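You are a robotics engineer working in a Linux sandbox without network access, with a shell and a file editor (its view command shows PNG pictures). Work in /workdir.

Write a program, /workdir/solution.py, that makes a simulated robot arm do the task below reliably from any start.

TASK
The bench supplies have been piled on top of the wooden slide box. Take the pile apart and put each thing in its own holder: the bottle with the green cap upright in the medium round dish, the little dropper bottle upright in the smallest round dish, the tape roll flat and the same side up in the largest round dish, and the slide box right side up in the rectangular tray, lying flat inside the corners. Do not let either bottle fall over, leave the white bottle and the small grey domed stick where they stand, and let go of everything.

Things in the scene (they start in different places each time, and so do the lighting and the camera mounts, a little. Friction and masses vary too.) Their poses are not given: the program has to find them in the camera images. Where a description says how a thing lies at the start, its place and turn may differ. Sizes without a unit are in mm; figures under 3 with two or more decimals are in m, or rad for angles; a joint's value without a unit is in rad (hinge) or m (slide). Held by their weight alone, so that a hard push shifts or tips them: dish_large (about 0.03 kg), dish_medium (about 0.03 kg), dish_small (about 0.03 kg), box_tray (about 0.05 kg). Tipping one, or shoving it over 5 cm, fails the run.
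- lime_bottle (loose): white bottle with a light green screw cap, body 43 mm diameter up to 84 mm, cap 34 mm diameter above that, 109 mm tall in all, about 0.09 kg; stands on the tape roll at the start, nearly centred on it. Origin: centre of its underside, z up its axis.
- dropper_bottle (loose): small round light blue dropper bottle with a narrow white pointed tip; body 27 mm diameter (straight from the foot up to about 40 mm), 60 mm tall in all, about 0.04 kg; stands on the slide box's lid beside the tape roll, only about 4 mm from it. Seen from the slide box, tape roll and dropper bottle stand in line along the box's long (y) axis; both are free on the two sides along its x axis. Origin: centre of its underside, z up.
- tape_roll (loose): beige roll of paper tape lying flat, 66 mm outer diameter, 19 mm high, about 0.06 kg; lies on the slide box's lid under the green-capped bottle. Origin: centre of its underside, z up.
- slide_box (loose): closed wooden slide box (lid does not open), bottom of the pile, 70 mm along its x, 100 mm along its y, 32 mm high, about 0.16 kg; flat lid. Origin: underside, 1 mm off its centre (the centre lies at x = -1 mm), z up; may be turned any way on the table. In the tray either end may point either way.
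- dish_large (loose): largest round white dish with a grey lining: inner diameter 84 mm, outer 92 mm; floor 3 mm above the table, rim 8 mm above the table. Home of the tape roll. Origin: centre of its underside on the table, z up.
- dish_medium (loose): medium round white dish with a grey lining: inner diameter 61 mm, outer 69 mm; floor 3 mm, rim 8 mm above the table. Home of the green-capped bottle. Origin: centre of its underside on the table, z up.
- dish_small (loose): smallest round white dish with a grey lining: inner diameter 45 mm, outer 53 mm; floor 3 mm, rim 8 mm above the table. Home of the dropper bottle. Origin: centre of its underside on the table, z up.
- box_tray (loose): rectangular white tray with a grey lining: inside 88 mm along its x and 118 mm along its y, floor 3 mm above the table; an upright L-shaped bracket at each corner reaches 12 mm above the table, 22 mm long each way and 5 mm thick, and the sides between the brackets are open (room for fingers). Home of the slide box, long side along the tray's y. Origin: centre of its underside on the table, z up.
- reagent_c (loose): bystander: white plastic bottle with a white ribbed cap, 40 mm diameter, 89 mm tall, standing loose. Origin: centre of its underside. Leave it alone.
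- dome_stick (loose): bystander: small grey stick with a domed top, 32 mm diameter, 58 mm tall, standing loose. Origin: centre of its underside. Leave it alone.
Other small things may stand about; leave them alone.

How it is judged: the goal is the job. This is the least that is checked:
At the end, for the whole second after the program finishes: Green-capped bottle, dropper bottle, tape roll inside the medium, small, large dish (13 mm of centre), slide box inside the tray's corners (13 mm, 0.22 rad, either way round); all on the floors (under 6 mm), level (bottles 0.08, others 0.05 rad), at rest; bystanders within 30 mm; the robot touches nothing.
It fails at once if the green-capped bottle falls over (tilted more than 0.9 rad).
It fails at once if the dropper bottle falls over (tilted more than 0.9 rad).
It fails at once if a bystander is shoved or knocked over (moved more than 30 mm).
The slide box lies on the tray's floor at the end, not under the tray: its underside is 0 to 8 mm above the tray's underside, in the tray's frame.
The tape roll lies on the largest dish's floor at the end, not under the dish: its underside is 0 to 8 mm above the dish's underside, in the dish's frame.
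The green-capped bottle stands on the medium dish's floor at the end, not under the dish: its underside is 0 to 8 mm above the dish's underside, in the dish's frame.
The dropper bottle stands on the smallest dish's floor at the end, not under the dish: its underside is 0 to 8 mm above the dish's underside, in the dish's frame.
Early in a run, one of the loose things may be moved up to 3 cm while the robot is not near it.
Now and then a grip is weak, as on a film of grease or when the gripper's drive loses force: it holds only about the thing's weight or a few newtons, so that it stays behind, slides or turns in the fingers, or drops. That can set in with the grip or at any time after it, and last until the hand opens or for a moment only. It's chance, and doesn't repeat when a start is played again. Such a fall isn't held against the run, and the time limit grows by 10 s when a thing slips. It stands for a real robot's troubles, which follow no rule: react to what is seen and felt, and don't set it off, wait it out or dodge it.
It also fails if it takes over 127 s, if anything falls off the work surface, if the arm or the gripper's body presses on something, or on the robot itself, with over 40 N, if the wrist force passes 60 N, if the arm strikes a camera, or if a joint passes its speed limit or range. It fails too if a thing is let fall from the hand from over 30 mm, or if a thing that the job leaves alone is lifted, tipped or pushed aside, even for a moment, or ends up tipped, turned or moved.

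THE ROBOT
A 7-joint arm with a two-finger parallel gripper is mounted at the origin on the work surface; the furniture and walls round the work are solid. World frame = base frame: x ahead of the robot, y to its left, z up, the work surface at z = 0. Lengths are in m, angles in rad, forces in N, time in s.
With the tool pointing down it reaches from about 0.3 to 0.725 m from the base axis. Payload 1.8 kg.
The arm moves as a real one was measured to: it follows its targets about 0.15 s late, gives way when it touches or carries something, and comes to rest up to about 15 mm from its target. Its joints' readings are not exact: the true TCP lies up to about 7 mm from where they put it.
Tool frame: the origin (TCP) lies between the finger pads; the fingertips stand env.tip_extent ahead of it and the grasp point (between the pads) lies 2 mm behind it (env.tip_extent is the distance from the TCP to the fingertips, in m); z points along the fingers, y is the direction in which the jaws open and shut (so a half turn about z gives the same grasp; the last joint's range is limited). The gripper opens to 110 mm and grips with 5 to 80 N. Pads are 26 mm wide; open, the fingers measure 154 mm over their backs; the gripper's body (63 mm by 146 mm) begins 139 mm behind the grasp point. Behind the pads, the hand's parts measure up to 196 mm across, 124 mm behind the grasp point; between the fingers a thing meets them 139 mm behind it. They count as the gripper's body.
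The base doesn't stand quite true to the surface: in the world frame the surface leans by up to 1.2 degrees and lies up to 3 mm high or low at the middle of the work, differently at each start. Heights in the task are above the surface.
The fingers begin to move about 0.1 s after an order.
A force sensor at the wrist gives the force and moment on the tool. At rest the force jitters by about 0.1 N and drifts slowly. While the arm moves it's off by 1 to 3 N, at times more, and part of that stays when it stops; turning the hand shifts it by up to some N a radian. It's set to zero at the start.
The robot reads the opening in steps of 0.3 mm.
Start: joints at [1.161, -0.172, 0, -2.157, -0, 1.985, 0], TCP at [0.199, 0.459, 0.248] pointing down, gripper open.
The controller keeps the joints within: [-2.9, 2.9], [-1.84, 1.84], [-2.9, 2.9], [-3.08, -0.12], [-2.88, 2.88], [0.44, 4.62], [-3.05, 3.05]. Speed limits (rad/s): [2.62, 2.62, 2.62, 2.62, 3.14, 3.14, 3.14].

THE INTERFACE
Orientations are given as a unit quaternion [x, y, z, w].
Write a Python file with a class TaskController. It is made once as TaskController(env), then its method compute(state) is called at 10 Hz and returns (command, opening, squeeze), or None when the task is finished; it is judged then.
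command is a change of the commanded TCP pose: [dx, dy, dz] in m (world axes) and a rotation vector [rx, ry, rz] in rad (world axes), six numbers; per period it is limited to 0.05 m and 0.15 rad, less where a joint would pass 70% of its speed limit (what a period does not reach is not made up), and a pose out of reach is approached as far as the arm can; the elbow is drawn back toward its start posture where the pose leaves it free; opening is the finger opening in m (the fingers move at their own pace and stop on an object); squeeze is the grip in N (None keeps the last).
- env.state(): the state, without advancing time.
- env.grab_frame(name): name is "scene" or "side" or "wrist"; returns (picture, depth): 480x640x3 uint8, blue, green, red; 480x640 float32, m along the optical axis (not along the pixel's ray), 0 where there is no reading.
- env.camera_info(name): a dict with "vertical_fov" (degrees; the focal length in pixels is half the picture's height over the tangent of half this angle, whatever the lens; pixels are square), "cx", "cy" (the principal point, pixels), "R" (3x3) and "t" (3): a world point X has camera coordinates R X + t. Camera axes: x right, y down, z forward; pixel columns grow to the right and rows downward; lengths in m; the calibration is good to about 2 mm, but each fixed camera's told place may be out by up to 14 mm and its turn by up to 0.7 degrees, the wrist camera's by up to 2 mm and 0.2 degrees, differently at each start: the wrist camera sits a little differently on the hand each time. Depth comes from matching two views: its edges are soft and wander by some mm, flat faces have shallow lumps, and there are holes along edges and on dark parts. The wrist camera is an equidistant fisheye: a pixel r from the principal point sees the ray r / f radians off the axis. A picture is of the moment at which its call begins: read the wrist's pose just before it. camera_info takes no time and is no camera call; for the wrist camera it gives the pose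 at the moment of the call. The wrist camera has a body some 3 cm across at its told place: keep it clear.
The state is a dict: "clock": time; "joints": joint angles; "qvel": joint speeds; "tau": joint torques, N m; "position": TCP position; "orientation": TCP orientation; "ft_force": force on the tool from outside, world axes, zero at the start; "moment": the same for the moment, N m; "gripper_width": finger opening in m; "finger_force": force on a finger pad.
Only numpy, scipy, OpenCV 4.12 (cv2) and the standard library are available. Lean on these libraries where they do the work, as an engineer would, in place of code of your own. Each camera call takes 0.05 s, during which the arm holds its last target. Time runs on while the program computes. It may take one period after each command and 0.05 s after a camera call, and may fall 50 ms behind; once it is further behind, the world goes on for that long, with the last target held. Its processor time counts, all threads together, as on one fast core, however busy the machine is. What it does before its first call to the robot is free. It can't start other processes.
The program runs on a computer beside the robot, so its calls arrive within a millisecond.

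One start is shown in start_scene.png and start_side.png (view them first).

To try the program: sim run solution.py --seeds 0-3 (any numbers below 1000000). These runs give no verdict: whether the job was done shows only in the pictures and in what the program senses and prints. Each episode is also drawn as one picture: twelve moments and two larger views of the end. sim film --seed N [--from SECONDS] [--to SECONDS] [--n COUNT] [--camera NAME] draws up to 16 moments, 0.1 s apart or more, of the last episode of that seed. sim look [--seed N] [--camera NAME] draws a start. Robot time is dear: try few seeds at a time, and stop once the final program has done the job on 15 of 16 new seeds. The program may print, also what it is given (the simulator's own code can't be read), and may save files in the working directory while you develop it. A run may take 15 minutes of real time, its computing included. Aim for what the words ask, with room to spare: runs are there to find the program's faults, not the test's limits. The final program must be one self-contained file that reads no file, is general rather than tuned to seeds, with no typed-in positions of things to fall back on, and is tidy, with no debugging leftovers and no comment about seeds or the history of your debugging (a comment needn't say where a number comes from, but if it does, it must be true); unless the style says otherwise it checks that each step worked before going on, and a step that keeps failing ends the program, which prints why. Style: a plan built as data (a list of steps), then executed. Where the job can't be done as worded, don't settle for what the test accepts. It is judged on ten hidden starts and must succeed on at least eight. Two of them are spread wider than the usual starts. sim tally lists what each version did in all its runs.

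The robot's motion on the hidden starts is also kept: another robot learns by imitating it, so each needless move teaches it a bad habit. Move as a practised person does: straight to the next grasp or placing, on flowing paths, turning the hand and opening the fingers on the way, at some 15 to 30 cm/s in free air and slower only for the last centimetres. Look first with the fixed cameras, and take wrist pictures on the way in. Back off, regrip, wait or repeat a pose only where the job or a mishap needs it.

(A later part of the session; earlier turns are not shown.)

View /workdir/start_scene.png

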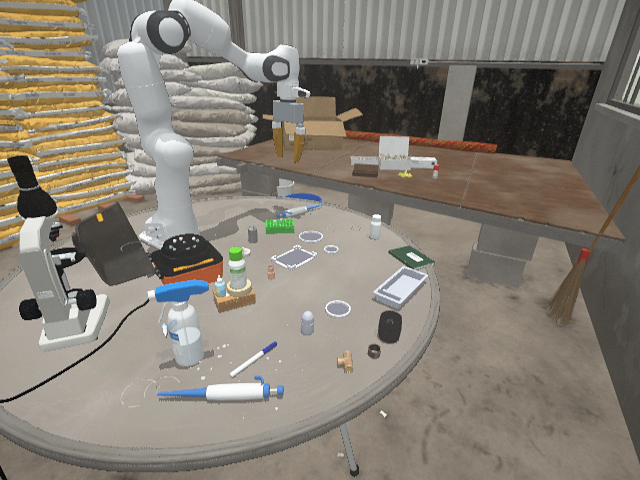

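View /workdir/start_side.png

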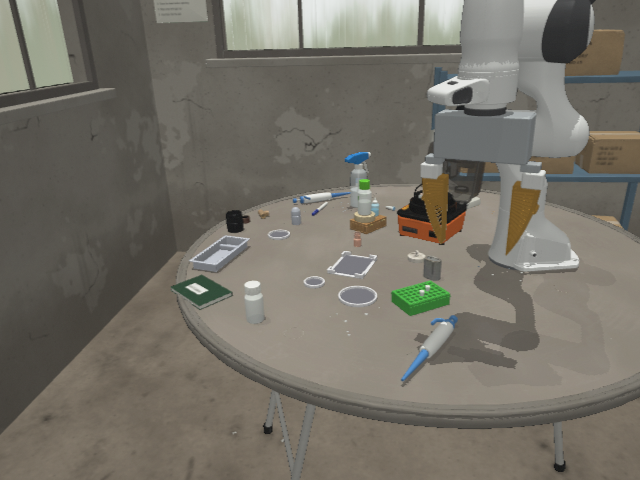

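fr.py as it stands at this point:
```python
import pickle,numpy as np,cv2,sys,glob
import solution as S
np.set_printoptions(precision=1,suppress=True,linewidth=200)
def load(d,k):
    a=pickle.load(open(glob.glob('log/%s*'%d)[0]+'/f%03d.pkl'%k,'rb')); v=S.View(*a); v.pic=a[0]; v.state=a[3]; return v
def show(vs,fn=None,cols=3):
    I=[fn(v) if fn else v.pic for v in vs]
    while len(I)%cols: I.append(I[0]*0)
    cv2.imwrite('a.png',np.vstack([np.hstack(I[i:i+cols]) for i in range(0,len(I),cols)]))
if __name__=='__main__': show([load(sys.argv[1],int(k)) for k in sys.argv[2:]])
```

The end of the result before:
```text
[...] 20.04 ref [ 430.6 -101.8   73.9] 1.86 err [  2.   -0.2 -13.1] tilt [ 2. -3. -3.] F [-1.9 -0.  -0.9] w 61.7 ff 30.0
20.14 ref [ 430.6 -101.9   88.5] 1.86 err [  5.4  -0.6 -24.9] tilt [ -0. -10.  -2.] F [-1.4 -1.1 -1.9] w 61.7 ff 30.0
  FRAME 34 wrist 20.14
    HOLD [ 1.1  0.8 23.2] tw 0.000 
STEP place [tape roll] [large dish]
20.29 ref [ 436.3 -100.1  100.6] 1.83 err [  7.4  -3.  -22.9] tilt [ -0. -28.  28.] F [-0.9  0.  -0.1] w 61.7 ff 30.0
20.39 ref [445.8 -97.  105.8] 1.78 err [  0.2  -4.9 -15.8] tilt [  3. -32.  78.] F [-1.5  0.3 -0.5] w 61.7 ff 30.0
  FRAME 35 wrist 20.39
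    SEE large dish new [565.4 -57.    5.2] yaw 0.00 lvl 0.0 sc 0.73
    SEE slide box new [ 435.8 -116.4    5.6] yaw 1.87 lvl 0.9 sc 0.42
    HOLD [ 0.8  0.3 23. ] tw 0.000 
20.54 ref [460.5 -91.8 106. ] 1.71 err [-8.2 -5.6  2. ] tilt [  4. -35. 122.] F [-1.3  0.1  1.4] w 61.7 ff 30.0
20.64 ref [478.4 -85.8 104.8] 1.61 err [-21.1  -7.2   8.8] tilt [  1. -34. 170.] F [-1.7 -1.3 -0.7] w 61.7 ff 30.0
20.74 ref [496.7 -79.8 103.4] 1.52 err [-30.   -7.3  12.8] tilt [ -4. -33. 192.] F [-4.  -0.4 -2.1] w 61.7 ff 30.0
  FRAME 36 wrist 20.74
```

View /workdir/pics/film_18_0.png

```bash
cd /workdir; cat log/2e*/log.txt | cut -c1-150 | grep -v cpu| tail -n +325 | grep -v -E '^(2[1-2]|2[89])\.' | head -170; python3 fr.py 2e 7 11 12 18 26 27 34 38 39 45 46 52
```

View /workdir/a.png

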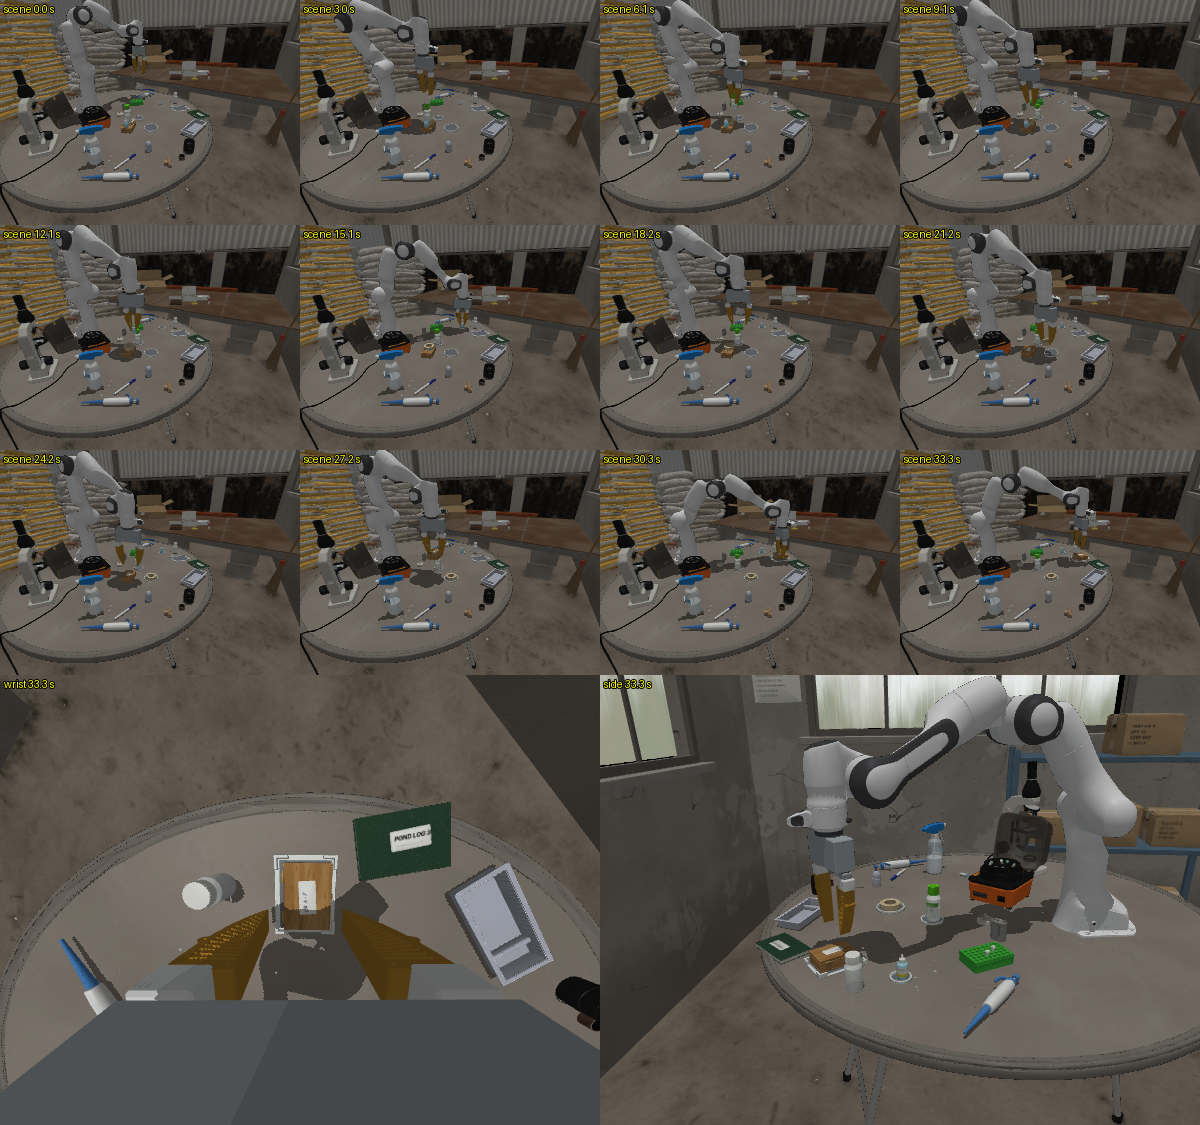

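```text
    SEE large dish new [565.4 -56.9   5.5] yaw 0.00 lvl 0.0 sc 0.74
    SEE slide box new [ 435.6 -116.6    5.8] yaw 1.85 lvl 0.7 sc 0.42
    HOLD [ 1.   0.7 23.1] tw 0.000 
20.89 ref [514.7 -73.9 102.2] 1.42 err [-25.5  -5.   11.7] tilt [-12. -27. 165.] F [ 0.5 -0.4 -0.5] w 61.7 ff 30.0
20.99 ref [532.7 -68.1 100.9] 1.33 err [-29.8  -7.7   7.9] tilt [-12. -20. 182.] F [-1.7 -1.3 -0.8] w 61.7 ff 30.0
  FRAME 37 wrist 21.09
    SEE large dish new [565.4 -57.8   5.7] yaw 0.00 lvl 0.0 sc 0.63
    SEE slide box new [ 436.5 -117.     5.9] yaw 1.85 lvl 0.8 sc 0.43
    HOLD [ 1.4  0.  23.2] tw 0.000 
  FRAME 38 wrist 21.44
    SEE large dish new [565.4 -57.8   5.6] yaw 0.00 lvl 0.0 sc 0.50
    SEE slide box OLD [ 436.5 -117.     5.9] yaw 1.85 lvl 0.8 sc 0.43
    HOLD [ 0.5  1.2 23.2] tw 0.000 
23.09 ref [564.1 -58.1  55.7] 1.16 err [  2.3   1.  -22. ] tilt [  4. -13.  -8.] F [-0.9  0.3 -1.1] w 82.0 ff 0.0
  FRAME 39 wrist 23.09
    SEE tape roll new [566.8 -57.    8.7] yaw 0.00 lvl 3.4 sc 0.84
    SEE large dish new [566.5 -57.7   5.3] yaw 0.00 lvl 0.0 sc 0.69
STEP pick [slide box]
23.24 ref [560.  -60.   69.8] 1.18 err [ 12.7   2.4 -21.8] tilt [  2. -35. -26.] F [-0.3  0.2  0.3] w 82.0 ff 0.0
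23.34 ref [551.1 -64.1  83.3] 1.23 err [ 21.3   5.6 -23.1] tilt [  2. -37. -61.] F [ 0.9  1.1 -0.1] w 82.0 ff 0.0
  FRAME 40 wrist 23.34
    SEE slide box OLD [ 436.5 -117.     5.9] yaw 1.85 lvl 0.8 sc 0.43
    SEE tray OLD [643.4 307.1  27.5] yaw 0.72 lvl 0.0 sc 0.53
23.49 ref [537.1 -70.6  94.7] 1.31 err [ 27.5   6.8 -12.7] tilt [  5. -27. -94.] F [0.3 1.8 0.9] w 82.0 ff 0.0
23.59 ref [521.6 -77.8 105.3] 1.39 err [ 33.3   8.9 -12.3] tilt [   6.  -18. -132.] F [3.1 1.5 1.3] w 82.0 ff 0.0
23.69 ref [505.3 -85.3 113.2] 1.48 err [ 33.8   9.5 -11.5] tilt [   7.   -6. -150.] F [-3.2 -0.2  0.2] w 82.0 ff 0.0
  FRAME 41 wrist 23.69
    SEE slide box new [ 437.6 -117.1    5.9] yaw 1.83 lvl 0.8 sc 0.42
    SEE tray OLD [643.4 307.1  27.5] yaw 0.72 lvl 0.0 sc 0.53
23.84 ref [489.1 -93.2 116. ] 1.56 err [23.3  6.6 -2.4] tilt [   9.    4. -121.] F [ 0.3 -0.5  1.7] w 82.0 ff 0.0
23.94 ref [ 472.4 -101.1  116.3] 1.65 err [25.3 10.2  1.6] tilt [   8.    6. -141.] F [ 2.1 -0.2  1.1] w 92.1 ff 0.0
24.04 ref [ 457.6 -108.   115.8] 1.73 err [22.1 11.8  2.1] tilt [   6.   13. -137.] F [-2.3  2.  -0.2] w 93.6 ff 0.0
  FRAME 42 wrist 24.04
    SEE slide box new [ 436.1 -117.2    5.9] yaw 1.83 lvl 0.8 sc 0.69
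    SEE tray OLD [643.4 307.1  27.5] yaw 0.72 lvl 0.0 sc 0.53
24.19 ref [ 445.9 -113.1  112.5] 1.78 err [6.  6.7 3.4] tilt [  7.  25. -84.] F [-2.3 -0.6  0. ] w 93.9 ff 0.0
24.29 ref [ 439.4 -116.   103.9] 1.82 err [ 0.1  6.3 11.2] tilt [  7.  29. -60.] F [-0.5 -0.4  0.5] w 93.9 ff 0.0
24.39 ref [ 436.7 -117.2   88. ] 1.83 err [-6.5  5.5 23.2] tilt [  8.  29. -24.] F [-2.7  0.3  1.2] w 93.9 ff 0.0
  FRAME 43 wrist 24.39
    SEE slide box new [ 435.  -117.8    5.5] yaw 1.83 lvl 0.8 sc 0.76
    SEE tray OLD [643.4 307.1  27.5] yaw 0.72 lvl 0.0 sc 0.53
24.54 ref [ 435.5 -117.7   71.5] 1.83 err [-11.6   4.7  24.1] tilt [ 5. 15. 15.] F [-2.1 -0.8  1.1] w 93.9 ff 0.0
24.64 ref [ 435.2 -117.9   59.2] 1.83 err [-11.7   4.7  25. ] tilt [ 1.  6. 25.] F [-1.5  1.1  0.7] w 93.9 ff 0.0
24.74 ref [ 435.  -117.9   50.1] 1.83 err [-10.4   3.9  20.7] tilt [-3. -1. 28.] F [-2.9 -0.9  0.2] w 93.9 ff 0.0
24.84 ref [ 435.  -118.    43.3] 1.83 err [-8.4  2.1 14. ] tilt [-7. -4. 27.] F [ 0.5  0.2 -0.9] w 93.9 ff 0.0
24.94 ref [ 435.  -118.    38.2] 1.83 err [-6.2 -0.2  7.4] tilt [-11.  -6.  26.] F [-1.2  0.7 -1.2] w 93.9 ff 0.0
25.04 ref [ 435.  -118.    34.4] 1.83 err [-4.2 -2.4  2.7] tilt [-13.  -5.  24.] F [-1.4 -0.3 -1.6] w 93.9 ff 0.0
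25.14 ref [ 435.  -118.    31.5] 1.83 err [-1.3 -4.4  1.1] tilt [-14.  -4.  22.] F [-1.5 -0.7 -0.1] w 93.9 ff 0.0
25.24 ref [ 435.  -118.    31.5] 1.83 err [ 1.9 -5.3 -0.7] tilt [-13.  -3.  17.] F [-0.6 -1.5  0.2] w 93.9 ff 0.0
25.34 ref [ 435.  -118.    31.5] 1.83 err [ 4.9 -4.7 -0.8] tilt [-9. -6. 12.] F [-1.8 -0.4 -0. ] w 93.9 ff 0.0
25.44 ref [ 435.  -118.    31.5] 1.83 err [ 6.7 -3.2 -0.2] tilt [-5. -9.  7.] F [-1.   0.  -0.1] w 93.9 ff 0.0
25.54 ref [ 435.  -118.    31.5] 1.83 err [ 7.2 -1.5 -0.2] tilt [ -2. -10.   3.] F [-0.9 -0.2  0.3] w 93.9 ff 0.0
25.64 ref [ 435.  -118.    31.5] 1.83 err [ 7.5 -0.7 -0.2] tilt [  0. -10.   1.] F [-1.4  0.2 -0.1] w 93.9 ff 0.0
25.74 ref [ 435.  -118.    31.5] 1.83 err [ 7.1 -0.6 -0.4] tilt [  1. -10.  -0.] F [-1.   0.2  0.7] w 93.9 ff 0.0
25.84 ref [ 435.  -118.    31.5] 1.83 err [ 5.6 -0.6 -1.3] tilt [ 2. -7. -1.] F [-1.  -0.3  0.4] w 93.9 ff 0.0
25.94 ref [ 435.  -118.    31.5] 1.83 err [ 3.5 -0.3 -2.5] tilt [ 3. -4. -2.] F [-1.  -0.2  0. ] w 78.0 ff 0.0
26.04 ref [ 435.  -118.    31.5] 1.83 err [ 2.4 -0.2 -3. ] tilt [ 3. -2. -2.] F [-1.  -0.3  0.5] w 67.8 ff 30.0
26.14 ref [ 435.  -118.    31.5] 1.83 err [ 2.5 -0.1 -3. ] tilt [ 3. -3. -2.] F [-0.9 -0.2  0.6] w 67.8 ff 30.0
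26.24 ref [ 435. -118.   35.] 1.83 err [ 2.5 -0.1 -6.5] tilt [ 3. -3. -2.] F [-1.1 -0.2 -0.3] w 67.8 ff 30.0
26.34 ref [ 435.  -118.1   44.9] 1.83 err [  2.4   0.2 -15.9] tilt [ 4. -3. -2.] F [-1.  -0.4 -2. ] w 67.8 ff 30.0
26.44 ref [ 435.  -118.2   59.5] 1.83 err [  1.9   1.  -26.6] tilt [ 5. -2. -1.] F [-0.8 -0.9 -3. ] w 67.8 ff 30.0
  FRAME 44 wrist 26.44
    HOLD [ 1.3  0.  23.7] tw 0.001 
STEP place [slide box] [tray]
26.59 ref [ 436.6 -114.8   76.2] 1.82 err [  0.2  -1.  -25.4] tilt [ 9. -5.  7.] F [-2.  -0.1 -0.6] w 67.8 ff 30.0
26.69 ref [ 440.6 -106.7   96.9] 1.80 err [ -3.3  -7.1 -30.5] tilt [11. -9. 23.] F [-2.1  0.4 -2.4] w 67.8 ff 30.0
  FRAME 45 wrist 26.69
    SEE tray OLD [643.4 307.1  27.5] yaw 0.72 lvl 0.0 sc 0.53
    HOLD [ 1.7 -0.  23.7] tw 0.007 
26.84 ref [446.6 -94.3 118.6] 1.77 err [ -5.  -10.3 -22.6] tilt [ 13. -13.  42.] F [-4.3 -0.1 -0.6] w 67.8 ff 30.0
26.94 ref [453.  -81.1 139.8] 1.73 err [ -8.4 -15.4 -25.8] tilt [ 12. -15.  57.] F [-2.2 -0.6 -1.4] w 67.8 ff 30.0
27.04 ref [459.9 -67.1 158.8] 1.69 err [-10.4 -18.  -25.3] tilt [ 10. -14.  64.] F [-2.6 -1.7 -0.5] w 67.8 ff 30.0
  FRAME 46 wrist 27.04
    SEE tray OLD [643.4 307.1  27.5] yaw 0.72 lvl 0.0 sc 0.53
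    HOLD [ 1.   0.1 23.7] tw -0.012 
27.19 ref [467.6 -51.7 169.3] 1.66 err [ -8.4 -13.3  -6.4] tilt [  4. -15.  49.] F [-1.5  1.1  2.4] w 67.8 ff 30.0
27.29 ref [477.5 -31.4 172.8] 1.61 err [-14.7 -23.6   0.3] tilt [  1. -14.  72.] F [-1.2 -0.6 -1.7] w 67.8 ff 30.0
27.39 ref [488.2  -9.7 172.3] 1.56 err [-20.3 -31.8   6.2] tilt [ -2. -13.  88.] F [-2.1 -1.4 -1.7] w 67.8 ff 30.0
  FRAME 47 wrist 27.39
    SEE tray OLD [643.4 307.1  27.5] yaw 0.72 lvl 0.0 sc 0.53
    HOLD [ 1.5  0.4 23.7] tw 0.011 
27.54 ref [498.4  11.9 170.1] 1.49 err [-18.7 -23.3   9.3] tilt [ -7. -13.  95.] F [ 0.4  1.8 -1.3] w 67.8 ff 30.0
27.64 ref [508.8  33.4 167.3] 1.43 err [-22.5 -28.8   8.5] tilt [ -7.  -7. 108.] F [-2.   0.2  0. ] w 67.8 ff 30.0
27.74 ref [519.3  54.9 164. ] 1.37 err [-24.4 -32.7   7.9] tilt [ -4.  -1. 105.] F [-1.5 -0.9 -0.7] w 67.8 ff 30.0
  FRAME 48 wrist 27.74
    SEE tray OLD [643.4 307.1  27.5] yaw 0.72 lvl 0.0 sc 0.53
    HOLD [ 1.5  0.7 23.7] tw 0.010 
27.89 ref [529.6  76.6 160.5] 1.31 err [-19.2 -22.8   5.8] tilt [ 3.  5. 80.] F [ 0.8  0.7 -1.7] w 67.8 ff 30.0
27.99 ref [540.1  98.1 156.8] 1.25 err [-21.2 -28.4   5.7] tilt [ 9.  8. 88.] F [-0.3 -0.3 -1.5] w 67.8 ff 30.0
  FRAME 49 wrist 28.09
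    SEE tray OLD [643.4 307.1  27.5] yaw 0.72 lvl 0.0 sc 0.53
    HOLD [ 1.   1.1 23.6] tw 0.008 
  FRAME 50 wrist 28.44
    SEE tray new [646.5 304.2  10.7] yaw 0.72 lvl 0.0 sc 0.72
    HOLD [ 1.3  0.4 23.6] tw 0.025 
  FRAME 51 wrist 28.85
    SEE tray new [646.5 305.3  10.6] yaw 0.73 lvl 0.0 sc 0.70
    HOLD [ 1.1  1.6 23.6] tw 0.014 
  FRAME 52 wrist 29.27
    SEE tray new [646.5 304.4  10.4] yaw 0.73 lvl 0.0 sc 0.47
    HOLD [ 1.2  1.  23.7] tw 0.008 
  FRAME 53 wrist 29.68
    SEE tray new [646.6 304.4  10.2] yaw 0.73 lvl 0.0 sc 0.37
    HOLD [ 1.4  1.  23.7] tw 0.002 
30.08 ref [644.6 303.8  46.8] 0.73 err [-2.5 -3.3  9.8] tilt [-15.  28. -14.] F [ 0.7 -0.3 -0.9] w 67.8 ff 30.0
30.18 ref [644.6 303.8  43.9] 0.73 err [ 0.7 -0.7  9.5] tilt [-11.  18. -13.] F [ 1.1 -0.7 -0. ] w 67.8 ff 30.0
30.28 ref [644.6 303.8  41.4] 0.73 err [3.2 1.3 7. ] tilt [ -7.   7. -11.] F [ 1.8  0.3 -1.3] w 67.8 ff 30.0
30.38 ref [644.6 303.9  38.9] 0.73 err [4.3 2.  4.5] tilt [ -4.  -2. -11.] F [ 1.4  0.5 -2.2] w 67.8 ff 30.0
30.48 ref [644.6 303.9  36.4] 0.73 err [4.5 1.8 3.2] tilt [ -2.  -8. -10.] F [ 0.6  0.1 -1.3] w 67.8 ff 30.0
30.58 ref [644.6 303.9  33.9] 0.73 err [4.5 1.4 3.5] tilt [ -2. -11. -10.] F [-0.1 -0.4  2.6] w 67.8 ff 30.0
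30.68 ref [644.6 303.9  36.4] 0.73 err [4.5 1.3 1.1] tilt [ -1. -12. -10.] F [ 0.  -0.1  3.8] w 67.8 ff 30.0
30.78 ref [644.6 303.9  36.4] 0.73 err [4.6 1.4 1.2] tilt [ -2. -13. -10.] F [0.3 0.8 2.1] w 67.8 ff 30.0
30.88 ref [644.6 303.9  36.4] 0.73 err [4.7 0.7 0.8] tilt [ -4. -14. -10.] F [ 0.5 -0.1  0.4] w 82.6 ff 0.0
30.98 ref [644.6 303.9  39.5] 0.73 err [ 4.9 -0.6 -3.2] tilt [ -7. -15. -10.] F [ 0.6 -0.3  0.2] w 85.7 ff 0.0
31.08 ref [644.6 303.8  48.1] 0.73 err [  5.3  -0.9 -11.5] tilt [ -8. -16.  -7.] F [ 0.7 -0.3 -0.5] w 86.0 ff 0.0
31.18 ref [644.4 303.6  61.4] 0.73 err [  6.9   0.  -20.7] tilt [ -5. -21.  -3.] F [ 0.4 -0.2 -1. ] w 86.0 ff 0.0
  FRAME 54 wrist 31.18
    SEE slide box new [650.8 305.8  13.9] yaw 0.72 lvl 3.7 sc 0.81
    SEE tray new [645.6 304.5  10.2] yaw 0.73 lvl 0.0 sc 0.56
31.39 ref [644.3 303.4  77.2] 0.73 err [ 11.2   3.2 -14.4] tilt [  8. -37.   2.] F [ 0.1 -0.1  0.9] w 86.0 ff 0.0
31.49 ref [644.2 303.2  91.1] 0.73 err [  9.6   3.1 -19.9] tilt [  9. -34.   2.] F [-0.2 -0.1  0.2] w 86.0 ff 0.0
31.59 ref [644.1 303.  101.3] 0.73 err [  7.    2.1 -18.6] tilt [  8. -29.   3.] F [ 0.3 -0.3 -0.3] w 86.0 ff 0.0
31.69 ref [644.1 302.9 108.8] 0.73 err [  3.4   0.6 -12.6] tilt [  7. -23.   2.] F [-0.4  0.9  0.6] w 86.0 ff 0.0
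31.79 ref [644.  302.8 114.3] 0.73 err [-0.8 -1.2 -6.8] tilt [  4. -14.   1.] F [1.2 0.6 0.4] w 86.0 ff 0.0
31.89 ref [644.  302.8 118.3] 0.73 err [-4.2 -2.6 -3.5] tilt [ 1. -6.  0.] F [-0.  -0.1  0.6] w 86.0 ff 0.0
31.99 ref [644.  302.7 121.4] 0.73 err [-5.7 -3.  -2.8] tilt [-1.  1. -0.] F [0.9 0.1 0.1] w 86.0 ff 0.0
```

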